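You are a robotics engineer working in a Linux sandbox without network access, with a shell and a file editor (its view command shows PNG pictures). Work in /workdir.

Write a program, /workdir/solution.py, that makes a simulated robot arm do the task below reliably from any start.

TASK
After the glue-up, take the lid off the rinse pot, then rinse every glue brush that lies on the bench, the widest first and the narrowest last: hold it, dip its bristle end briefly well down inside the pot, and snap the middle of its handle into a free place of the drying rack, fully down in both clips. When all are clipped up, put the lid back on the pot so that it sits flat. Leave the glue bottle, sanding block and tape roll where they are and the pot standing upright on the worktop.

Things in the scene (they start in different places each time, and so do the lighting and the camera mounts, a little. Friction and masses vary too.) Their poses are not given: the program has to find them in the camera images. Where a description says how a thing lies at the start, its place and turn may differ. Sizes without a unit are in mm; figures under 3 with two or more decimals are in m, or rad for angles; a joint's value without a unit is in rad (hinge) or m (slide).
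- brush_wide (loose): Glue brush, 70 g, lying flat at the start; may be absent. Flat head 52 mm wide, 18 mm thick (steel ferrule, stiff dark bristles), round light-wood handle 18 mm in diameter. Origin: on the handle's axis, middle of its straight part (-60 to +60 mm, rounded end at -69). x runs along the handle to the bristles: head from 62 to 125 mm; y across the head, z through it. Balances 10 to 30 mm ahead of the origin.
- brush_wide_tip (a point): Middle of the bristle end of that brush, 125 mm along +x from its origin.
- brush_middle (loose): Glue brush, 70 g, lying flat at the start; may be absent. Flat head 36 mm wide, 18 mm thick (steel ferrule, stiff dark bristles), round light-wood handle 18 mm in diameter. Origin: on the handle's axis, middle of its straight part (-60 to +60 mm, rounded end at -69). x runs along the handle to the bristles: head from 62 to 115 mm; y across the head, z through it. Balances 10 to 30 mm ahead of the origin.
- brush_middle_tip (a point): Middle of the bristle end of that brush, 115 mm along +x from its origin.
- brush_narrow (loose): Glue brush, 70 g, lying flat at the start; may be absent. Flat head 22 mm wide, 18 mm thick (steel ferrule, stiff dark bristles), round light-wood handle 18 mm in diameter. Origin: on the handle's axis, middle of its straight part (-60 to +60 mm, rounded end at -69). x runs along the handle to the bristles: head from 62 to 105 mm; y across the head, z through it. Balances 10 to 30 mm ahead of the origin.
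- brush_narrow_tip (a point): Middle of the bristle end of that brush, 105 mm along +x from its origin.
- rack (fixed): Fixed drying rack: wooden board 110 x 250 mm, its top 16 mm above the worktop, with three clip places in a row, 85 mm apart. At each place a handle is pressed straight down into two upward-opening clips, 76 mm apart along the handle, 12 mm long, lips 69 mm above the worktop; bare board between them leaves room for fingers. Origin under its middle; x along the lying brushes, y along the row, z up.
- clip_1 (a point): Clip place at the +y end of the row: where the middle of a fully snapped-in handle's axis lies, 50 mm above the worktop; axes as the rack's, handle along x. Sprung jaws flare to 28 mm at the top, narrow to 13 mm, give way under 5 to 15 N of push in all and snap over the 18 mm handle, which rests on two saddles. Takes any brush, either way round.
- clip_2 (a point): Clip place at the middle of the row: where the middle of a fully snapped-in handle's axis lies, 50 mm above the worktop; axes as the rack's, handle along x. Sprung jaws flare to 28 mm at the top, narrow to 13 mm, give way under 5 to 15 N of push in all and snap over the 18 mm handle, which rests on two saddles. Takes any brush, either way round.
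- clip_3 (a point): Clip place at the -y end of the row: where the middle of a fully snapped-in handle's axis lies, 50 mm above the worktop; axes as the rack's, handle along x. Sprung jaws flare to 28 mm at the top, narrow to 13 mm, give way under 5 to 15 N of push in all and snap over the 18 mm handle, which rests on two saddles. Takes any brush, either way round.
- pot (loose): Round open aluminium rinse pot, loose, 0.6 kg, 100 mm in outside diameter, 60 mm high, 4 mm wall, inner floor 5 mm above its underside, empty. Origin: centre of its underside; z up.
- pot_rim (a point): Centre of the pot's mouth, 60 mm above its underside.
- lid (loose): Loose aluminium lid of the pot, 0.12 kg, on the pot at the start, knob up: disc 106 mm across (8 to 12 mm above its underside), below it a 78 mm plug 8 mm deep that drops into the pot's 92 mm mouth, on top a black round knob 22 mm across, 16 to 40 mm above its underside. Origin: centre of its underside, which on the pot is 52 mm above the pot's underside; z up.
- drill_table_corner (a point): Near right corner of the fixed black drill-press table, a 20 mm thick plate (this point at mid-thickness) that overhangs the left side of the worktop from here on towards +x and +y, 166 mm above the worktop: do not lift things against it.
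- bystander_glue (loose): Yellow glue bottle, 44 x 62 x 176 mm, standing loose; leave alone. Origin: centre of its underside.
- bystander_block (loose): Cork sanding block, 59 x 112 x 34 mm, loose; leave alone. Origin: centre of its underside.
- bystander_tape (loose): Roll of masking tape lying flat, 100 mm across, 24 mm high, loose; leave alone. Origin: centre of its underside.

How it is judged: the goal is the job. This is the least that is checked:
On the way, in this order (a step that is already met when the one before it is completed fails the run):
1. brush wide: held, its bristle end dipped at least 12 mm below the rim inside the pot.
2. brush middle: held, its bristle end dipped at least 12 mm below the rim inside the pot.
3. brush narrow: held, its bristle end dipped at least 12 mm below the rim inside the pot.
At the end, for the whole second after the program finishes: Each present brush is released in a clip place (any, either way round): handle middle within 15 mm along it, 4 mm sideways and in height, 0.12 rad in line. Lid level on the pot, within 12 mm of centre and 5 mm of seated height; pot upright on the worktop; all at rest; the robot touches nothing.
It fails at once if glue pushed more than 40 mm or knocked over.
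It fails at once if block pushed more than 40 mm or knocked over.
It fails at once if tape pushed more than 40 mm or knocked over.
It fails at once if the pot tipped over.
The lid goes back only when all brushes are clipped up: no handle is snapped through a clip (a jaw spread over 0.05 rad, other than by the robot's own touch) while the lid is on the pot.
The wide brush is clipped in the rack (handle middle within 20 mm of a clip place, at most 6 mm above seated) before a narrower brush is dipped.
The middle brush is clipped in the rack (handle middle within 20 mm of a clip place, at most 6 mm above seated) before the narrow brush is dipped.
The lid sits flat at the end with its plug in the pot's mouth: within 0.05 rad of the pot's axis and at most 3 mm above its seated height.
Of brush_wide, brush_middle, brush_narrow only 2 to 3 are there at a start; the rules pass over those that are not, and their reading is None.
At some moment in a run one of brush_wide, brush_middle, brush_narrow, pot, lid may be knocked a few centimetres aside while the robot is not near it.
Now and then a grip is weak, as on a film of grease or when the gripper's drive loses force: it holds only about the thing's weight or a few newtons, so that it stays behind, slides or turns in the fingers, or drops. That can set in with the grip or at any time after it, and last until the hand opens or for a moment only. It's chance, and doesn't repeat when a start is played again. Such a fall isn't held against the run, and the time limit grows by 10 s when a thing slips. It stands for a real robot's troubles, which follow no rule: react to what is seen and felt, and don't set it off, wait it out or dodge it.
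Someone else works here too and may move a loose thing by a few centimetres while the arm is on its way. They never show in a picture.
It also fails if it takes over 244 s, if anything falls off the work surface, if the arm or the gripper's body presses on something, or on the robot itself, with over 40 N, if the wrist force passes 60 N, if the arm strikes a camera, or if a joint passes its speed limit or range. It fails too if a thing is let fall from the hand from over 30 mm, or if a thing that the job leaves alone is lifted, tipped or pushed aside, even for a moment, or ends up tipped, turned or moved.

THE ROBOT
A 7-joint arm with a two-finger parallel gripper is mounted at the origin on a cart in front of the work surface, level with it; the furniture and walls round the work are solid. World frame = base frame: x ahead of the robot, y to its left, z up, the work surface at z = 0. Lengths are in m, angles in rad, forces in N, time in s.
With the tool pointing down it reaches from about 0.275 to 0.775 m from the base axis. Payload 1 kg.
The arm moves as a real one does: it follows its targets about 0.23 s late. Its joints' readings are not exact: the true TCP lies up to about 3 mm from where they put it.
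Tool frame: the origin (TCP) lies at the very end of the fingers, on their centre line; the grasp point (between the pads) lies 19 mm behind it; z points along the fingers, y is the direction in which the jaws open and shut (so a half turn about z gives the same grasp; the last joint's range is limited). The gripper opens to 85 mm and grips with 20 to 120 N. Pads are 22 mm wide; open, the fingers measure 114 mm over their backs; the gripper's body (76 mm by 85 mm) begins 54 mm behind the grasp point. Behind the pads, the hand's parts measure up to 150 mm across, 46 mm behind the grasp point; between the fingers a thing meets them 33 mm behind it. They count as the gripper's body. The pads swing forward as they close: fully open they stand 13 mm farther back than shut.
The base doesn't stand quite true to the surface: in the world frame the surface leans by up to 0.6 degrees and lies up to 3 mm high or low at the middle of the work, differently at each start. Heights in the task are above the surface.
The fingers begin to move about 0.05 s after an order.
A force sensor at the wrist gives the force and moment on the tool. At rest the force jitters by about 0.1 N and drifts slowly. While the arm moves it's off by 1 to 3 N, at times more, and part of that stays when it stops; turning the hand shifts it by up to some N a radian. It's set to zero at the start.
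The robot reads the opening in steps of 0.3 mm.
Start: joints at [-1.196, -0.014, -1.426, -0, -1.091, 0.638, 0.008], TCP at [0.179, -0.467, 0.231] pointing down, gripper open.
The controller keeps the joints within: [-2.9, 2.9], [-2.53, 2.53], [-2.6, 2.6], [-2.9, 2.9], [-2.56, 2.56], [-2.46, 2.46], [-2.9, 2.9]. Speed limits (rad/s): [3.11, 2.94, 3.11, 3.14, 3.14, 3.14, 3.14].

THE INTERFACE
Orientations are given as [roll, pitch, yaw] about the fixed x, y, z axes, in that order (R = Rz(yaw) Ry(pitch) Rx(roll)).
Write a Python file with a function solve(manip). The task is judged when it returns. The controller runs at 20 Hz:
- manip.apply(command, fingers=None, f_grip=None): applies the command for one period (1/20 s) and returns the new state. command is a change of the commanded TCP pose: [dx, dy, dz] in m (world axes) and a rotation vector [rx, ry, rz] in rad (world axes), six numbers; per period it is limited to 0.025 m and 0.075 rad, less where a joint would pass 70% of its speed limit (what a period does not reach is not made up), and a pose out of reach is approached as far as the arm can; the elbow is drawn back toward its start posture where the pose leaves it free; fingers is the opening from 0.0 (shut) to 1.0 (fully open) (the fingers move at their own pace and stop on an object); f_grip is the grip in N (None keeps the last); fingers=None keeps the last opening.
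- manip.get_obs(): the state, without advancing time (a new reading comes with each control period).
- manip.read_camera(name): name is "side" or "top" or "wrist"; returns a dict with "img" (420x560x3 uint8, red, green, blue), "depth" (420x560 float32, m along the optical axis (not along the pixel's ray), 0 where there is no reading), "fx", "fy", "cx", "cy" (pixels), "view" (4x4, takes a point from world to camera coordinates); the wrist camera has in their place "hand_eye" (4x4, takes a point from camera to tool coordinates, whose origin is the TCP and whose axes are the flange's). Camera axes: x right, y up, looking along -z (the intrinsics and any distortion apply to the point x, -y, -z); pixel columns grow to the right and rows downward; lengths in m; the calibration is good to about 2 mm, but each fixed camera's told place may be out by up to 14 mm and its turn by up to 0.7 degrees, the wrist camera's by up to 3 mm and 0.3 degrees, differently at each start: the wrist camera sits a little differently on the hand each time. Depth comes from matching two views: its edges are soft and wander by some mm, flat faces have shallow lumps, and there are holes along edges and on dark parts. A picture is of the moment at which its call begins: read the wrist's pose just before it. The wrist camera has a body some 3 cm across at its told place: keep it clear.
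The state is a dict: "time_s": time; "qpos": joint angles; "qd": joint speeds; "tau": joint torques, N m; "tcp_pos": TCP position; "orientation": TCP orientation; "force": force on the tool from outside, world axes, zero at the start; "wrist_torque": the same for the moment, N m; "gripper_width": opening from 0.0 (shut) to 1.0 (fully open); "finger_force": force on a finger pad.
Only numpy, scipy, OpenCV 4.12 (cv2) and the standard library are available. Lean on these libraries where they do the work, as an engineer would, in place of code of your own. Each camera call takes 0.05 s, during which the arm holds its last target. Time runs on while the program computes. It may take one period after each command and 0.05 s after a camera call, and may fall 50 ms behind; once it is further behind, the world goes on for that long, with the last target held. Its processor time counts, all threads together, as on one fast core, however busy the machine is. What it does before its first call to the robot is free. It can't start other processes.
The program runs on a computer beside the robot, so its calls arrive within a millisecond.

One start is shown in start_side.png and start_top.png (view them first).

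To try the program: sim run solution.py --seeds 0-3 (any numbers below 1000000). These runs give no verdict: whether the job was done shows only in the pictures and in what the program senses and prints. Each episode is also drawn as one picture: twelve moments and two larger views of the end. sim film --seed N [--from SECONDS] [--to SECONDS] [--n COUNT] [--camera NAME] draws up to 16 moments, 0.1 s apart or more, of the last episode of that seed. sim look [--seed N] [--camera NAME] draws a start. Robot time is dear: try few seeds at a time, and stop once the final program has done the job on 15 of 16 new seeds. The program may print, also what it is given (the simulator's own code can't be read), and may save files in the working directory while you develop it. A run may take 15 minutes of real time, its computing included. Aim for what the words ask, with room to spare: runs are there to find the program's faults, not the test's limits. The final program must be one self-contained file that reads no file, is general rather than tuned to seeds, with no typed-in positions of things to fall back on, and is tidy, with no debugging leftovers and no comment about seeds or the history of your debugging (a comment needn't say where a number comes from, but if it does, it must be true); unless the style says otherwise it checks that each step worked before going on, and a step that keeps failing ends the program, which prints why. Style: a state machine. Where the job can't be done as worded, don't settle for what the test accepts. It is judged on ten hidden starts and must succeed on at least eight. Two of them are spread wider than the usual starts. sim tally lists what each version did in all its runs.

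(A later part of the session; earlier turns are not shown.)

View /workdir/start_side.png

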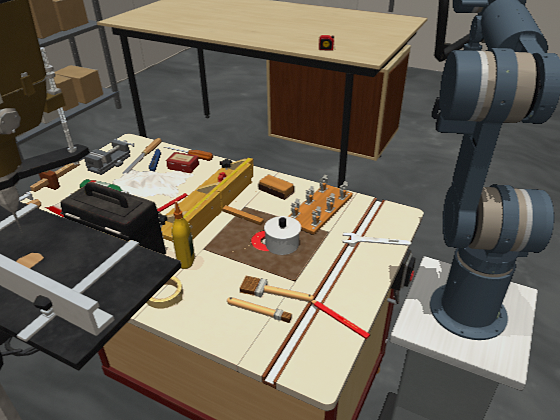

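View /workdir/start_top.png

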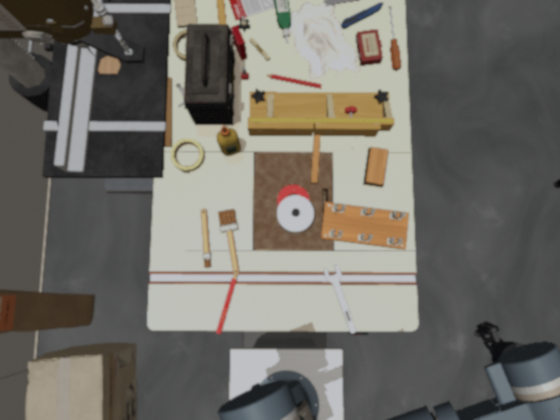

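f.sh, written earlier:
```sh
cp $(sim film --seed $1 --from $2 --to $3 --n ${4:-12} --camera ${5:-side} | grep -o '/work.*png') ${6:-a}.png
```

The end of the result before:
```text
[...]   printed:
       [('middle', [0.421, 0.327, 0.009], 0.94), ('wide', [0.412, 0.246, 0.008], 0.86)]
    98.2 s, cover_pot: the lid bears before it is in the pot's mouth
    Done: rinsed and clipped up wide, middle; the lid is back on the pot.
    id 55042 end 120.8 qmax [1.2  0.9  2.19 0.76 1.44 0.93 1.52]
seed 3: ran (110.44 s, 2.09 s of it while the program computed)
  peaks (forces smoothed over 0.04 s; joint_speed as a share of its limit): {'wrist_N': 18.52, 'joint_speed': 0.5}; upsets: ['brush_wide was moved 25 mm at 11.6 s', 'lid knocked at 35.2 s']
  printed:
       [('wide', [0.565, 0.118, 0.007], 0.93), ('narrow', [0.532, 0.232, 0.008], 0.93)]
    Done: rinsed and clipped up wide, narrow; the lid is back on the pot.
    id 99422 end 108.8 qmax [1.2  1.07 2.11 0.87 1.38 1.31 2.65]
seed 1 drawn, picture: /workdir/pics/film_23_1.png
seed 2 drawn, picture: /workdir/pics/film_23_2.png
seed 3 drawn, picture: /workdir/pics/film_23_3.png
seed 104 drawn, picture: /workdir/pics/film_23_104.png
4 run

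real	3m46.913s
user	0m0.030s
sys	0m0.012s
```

```bash
cd /workdir; sed -n '/^7[0-9]\./,/^10[0-9]\./p' r/69518.txt | cut -c1-200; echo; sed -n '/^3[0-9]\./,/^10[0-9]\./p' r/78768.txt | grep -v 'held.*True'| cut -c1-200; echo; sed -n '/^8[0-9]\./,$p' r/55042.txt | cut -c1-200; python3 - <<'E'
import cv2,numpy as np
cv2.imwrite('m.png',np.vstack([cv2.imread(f'pics/film_23_{s}.png')[675:] for s in(104,1,2,3)]))
E
sh f.sh 2 93 100 12 wrist
```

View /workdir/m.png

View /workdir/a.png

```text
70.6 grasp (array([0.5432, 0.3466, 0.0081, 2.3204, 0.45  ]), 0.044, np.True_) Brush(kind='middle', origin=array([0.5706, 0.3172, 0.0104]), axis=array([ 0.6813, -0.732 , -0.0029]), match=np.float64(0.7
   grip w 0.0151 dF [-0.1  0.2  6. ] max [1.4 1.9 9.1]
77.1 == recover ok middle
77.1 grasp (array([0.5227, 0.3682, 0.003 , 2.3203, 0.    ]), 0.044, np.True_) Brush(kind='middle', origin=array([0.5261, 0.3646, 0.0014]), axis=array([ 0.6813, -0.732 , -0.0029]), match=1.0, height=0.
79.5 grasp (array([0.5483, 0.3399, 0.0077, 2.3104, 0.45  ]), 0.044, np.True_) Brush(kind='middle', origin=array([0.562 , 0.3249, 0.0102]), axis=array([ 0.674 , -0.7387,  0.0031]), match=np.float64(0.7
80.7 grasp (array([0.5341, 0.3565, 0.0061, 2.3104, 0.25  ]), 0.044, np.True_) Brush(kind='middle', origin=array([0.5626, 0.3253, 0.0104]), axis=array([ 0.674 , -0.7387, -0.0037]), match=np.float64(0.7
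   grip w 0.0154 dF [-3.8  1.4 12.5] max [ 3.8  2.2 12.5]
85.7 held #32 False [-0.0351  0.     -0.0388] [-0.8581 -0.     -0.5136] ff 54 w 0.0154 q [ 0.8  0.5 -1.3 -0.3 -0.8  0.6 -1.5]
86.6 held #33 True [-0.0344  0.     -0.04  ] [-0.8454 -0.     -0.5341] ff 54 w 0.0154 q [ 0.8  0.4 -1.2 -0.2 -0.9  0.7 -1.5]
86.6 == recover ok middle
86.6 held #34 True [-0.0351  0.     -0.0387] [-0.8584 -0.     -0.513 ] ff 54 w 0.0154 q [ 0.8  0.4 -1.2 -0.2 -0.9  0.7 -1.5]
91.6 held #36 False [-0.0291  0.     -0.0474] [-0.6848 -0.     -0.7288] ff 55 w 0.0154 q [ 0.8  0.1 -1.7 -0.6 -0.9  0.3  1.5]
   lower None maxF [1.3 1.3 0.8] endF [-0.3  0.2 -0.8] dxy [0. 0.]
95.8 == lay_brush_down ok middle
95.8 grasp (array([ 0.4693,  0.281 ,  0.0019, -0.5236,  0.    ]), 0.044, np.True_) Brush(kind='middle', origin=array([0.478 , 0.276 , 0.0093]), axis=array([-0.866,  0.5  , -0.   ]), match=1.0, height=
97.1 grasp (array([ 0.4589,  0.2861,  0.0019, -0.5201,  0.    ]), 0.044, np.True_) Brush(kind='middle', origin=array([0.4676, 0.2811, 0.0094]), axis=array([-0.8678,  0.497 , -0.0016]), match=np.float6
   grip w 0.0157 dF [-2.6 -0.5 16. ] max [ 4.5  1.2 16.2]
101.4 held #39 True [ 0.0124  0.     -0.0076] [-0.9998 -0.     -0.0184] ff 54 w 0.0157 q [ 0.6  0.2 -1.6 -0.  -0.9  0.5  1.1]

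32.8 lid down 0.0002 at [0.412  0.282  0.0006]
33.9 == park_lid ok wide
33.9 grasp (array([ 0.4242,  0.1672,  0.0014, -0.0416,  0.    ]), 0.044, np.True_) Brush(kind='wide', origin=array([0.4142, 0.1676, 0.0099]), axis=array([ 0.9991, -0.0416, -0.0016]), match=np.float64(
35.4 grasp (array([ 0.428 ,  0.163 ,  0.0013, -0.0451,  0.    ]), 0.044, np.True_) Brush(kind='wide', origin=array([0.418 , 0.1634, 0.009 ]), axis=array([ 0.999 , -0.045 , -0.0004]), match=np.float64(
37.9 == recover ok wide
37.9 grasp (array([ 0.428 ,  0.163 ,  0.0019, -0.0451,  0.    ]), 0.044, np.True_) Brush(kind='wide', origin=array([0.418 , 0.1634, 0.009 ]), axis=array([ 0.999 , -0.045 , -0.0004]), match=np.float64(
39.1 grasp (array([ 0.4135,  0.1691,  0.0016, -0.0764,  0.    ]), 0.044, np.True_) Brush(kind='wide', origin=array([0.4035, 0.1699, 0.0094]), axis=array([ 0.9971, -0.0764,  0.0002]), match=np.float64(
   grip w 0.0157 dF [-1.5 -0.7 16.7] max [ 3.   1.7 17.3]
43.5 == grasp_brush ok wide
46.6 pot [ 0.5806  0.1669 -0.0012]
53.5 == dip_brush ok wide
   lower None maxF [1.3 2.4 5.8] endF [ 0.6 -2.  -0.6] dxy [0. 0.] Fz [ 0  0  0  0  0  0  0  0  0  2  4  6  6  5  3  3  2  1 -1]
   lower 0.0042 maxF [ 4.4  3.3 16.6] endF [-4.1 -1.4 16.5] dxy [-0. -0.] Fz [-1 -1 -1 -1 -1 -2 -2 -2 -1  0  2  4  9 12 15 16 16]
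62.0 == clip_brush ok wide
   place 1 #28 wide 0.81 [-0.0016 -0.0003  0.0001  0.0027] True
63.2 == check_clip ok wide
63.2 grasp (array([0.5275, 0.3327, 0.0036, 2.4205, 0.    ]), 0.044, np.True_) Brush(kind='narrow', origin=array([0.5606, 0.3036, 0.0079]), axis=array([-0.7511,  0.6602, -0.0003]), match=np.float64(0.6
67.8 grasp (array([0.5283, 0.3315, 0.0016, 2.4374, 0.    ]), 0.044, np.True_) Brush(kind='narrow', origin=array([0.5618, 0.303 , 0.0087]), axis=array([-0.7621,  0.6474, -0.0022]), match=np.float64(0.7
   grip w 0.0157 dF [-1.2 -0.7 14.3] max [ 4.   2.1 14.7]
72.5 == grasp_brush ok narrow
   lower None maxF [0.3 0.4 0.5] endF [-0.1  0.1 -0.4] dxy [0. 0.]
79.4 == lay_brush_down ok narrow
79.4 grasp (array([0.388 , 0.082 , 0.0022, 1.5708, 0.    ]), 0.044, np.True_) Brush(kind='narrow', origin=array([0.388 , 0.072 , 0.0097]), axis=array([0., 1., 0.]), match=1.0, height=0.009)
80.8 grasp (array([0.3876, 0.0819, 0.0026, 1.5704, 0.    ]), 0.044, np.True_) Brush(kind='narrow', origin=array([0.3876, 0.0719, 0.0103]), axis=array([ 0.0004,  1.    , -0.0007]), match=np.float64(0.9
   grip w 0.0157 dF [-1.7  0.1 19. ] max [ 3.2  0.7 19.5]
85.1 == grasp_brush ok narrow
89.0 pot [ 0.5805  0.1665 -0.0012]
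95.4 == dip_brush ok narrow
   lower None maxF [1.3 2.3 5.6] endF [ 1.3 -1.7 -1. ] dxy [0. 0.] Fz [ 0  0  0  0  0  0  0  0  2  2  4  5  5  5  4  2  2  0 -1]
   lower 0.0045 maxF [ 4.3  3.2 16.7] endF [-4.1 -2.1 16.6] dxy [-0. -0.] Fz [-1 -1 -1 -1 -1 -2 -2 -1  0  2  4 10 12 15 16 17]
103.4 == clip_brush ok narrow

85.8 == clip_brush ok middle
   place 1 #38 wide 0.81 [-0.0021 -0.0005  0.0001  0.0023] True
   place 0 #38 middle 0.74 [-0.0007 -0.0008  0.0002  0.0038] True
87.1 == check_clip ok middle
88.8 lid #39 Lid(origin=array([ 0.3564,  0.0274, -0.0012]), axis=array([-0.0001, -0.0102,  0.9999])) h 6.59155218402179e-05
88.8 grasp (array([ 0.3564,  0.0272,  0.0148, -0.0932,  0.    ]), 0.05, np.True_) Lid(origin=array([ 0.3564,  0.0274, -0.0012]), axis=array([-0.0001, -0.0102,  0.9999]))
   grip w 0.0202 dF [-1.5 -1.  19.9] max [ 1.5  2.6 20. ]
93.2 held #41 True [-0.0009 -0.0007  0.0167] [ 0.0026  0.0049 -1.    ] ff 49 w 0.0202 q [ 0.1 -0.4 -2.1  0.  -1.2  0.3  0.2]
93.2 == grasp_lid ok None
94.5 held #43 True [-0.0009 -0.0007  0.0167] [ 0.0037  0.0038 -1.    ] ff 49 w 0.0202 q [ 0.2 -0.2 -1.7  0.  -1.1  0.5 -0. ]
94.5 pot [ 0.5031  0.1028 -0.0003]
   lower 0.0021 maxF [0.6 1.4 6. ] endF [-0.4 -1.1  5.9] dxy [0. 0.]
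98.2 lid down 0.0051 at [0.5031 0.1028 0.0517]
99.1 held #44 True [-0.0002 -0.0005  0.0212] [-0.0127 -0.0026 -0.9999] ff 52 w 0.0199 q [ 0.2  0.1 -1.6  0.  -1.   0.5  0. ]
99.1 == recover ok None
100.6 held #46 True [-0.0002 -0.0004  0.0211] [-0.0122 -0.0037 -0.9999] ff 52 w 0.0199 q [ 0.1 -0.4 -2.   0.  -1.2  0.3 -0.1]
   lower None maxF [0.7 0.5 0.4] endF [-0.4  0.2  0.2] dxy [0. 0.]
   lower 0.0043 maxF [1.1 1.4 6.6] endF [-0.9 -1.2  6.6] dxy [0. 0.]
105.2 lid down 0.0003 at [ 0.358   0.024  -0.0009]
106.4 == park_lid ok None
107.6 lid #48 Lid(origin=array([ 0.3586,  0.024 , -0.0013]), axis=array([ 0.0005, -0.0105,  0.9999])) h 0.00010844029004313449
107.6 grasp (array([0.3586, 0.0239, 0.0147, 0.1021, 0.    ]), 0.05, np.True_) Lid(origin=array([ 0.3586,  0.024 , -0.0013]), axis=array([ 0.0005, -0.0105,  0.9999]))
   grip w 0.0202 dF [-2.  -0.1 20. ] max [ 2.   2.6 20. ]
112.0 held #50 True [-0.0007 -0.0007  0.0168] [-0.0033  0.0063 -1.    ] ff 49 w 0.0202 q [ 0.1 -0.4 -2.  -0.  -1.2  0.3 -0. ]
112.0 == grasp_lid ok None
113.3 held #52 True [-0.0008 -0.0008  0.0167] [-0.0005  0.0051 -1.    ] ff 49 w 0.0202 q [ 0.2 -0.2 -1.7 -0.  -1.2  0.5 -0. ]
113.3 pot [ 0.5032  0.1031 -0.0003]
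   lower None maxF [0.6 0.6 0.4] endF [ 0.1 -0.2  0.2] dxy [0. 0.]
   lower 0.0044 maxF [1.1 0.5 4.6] endF [-0.7 -0.   4.6] dxy [0. 0.]
118.4 lid down 0.0004 at [0.5032 0.1031 0.0517]
119.5 == cover_pot ok None
120.8 lid #53 Lid(origin=array([0.5034, 0.1027, 0.0515]), axis=array([ 0.0002, -0.0145,  0.9999])) h 0.05217466943897896
120.8 == check_lid ok None
```

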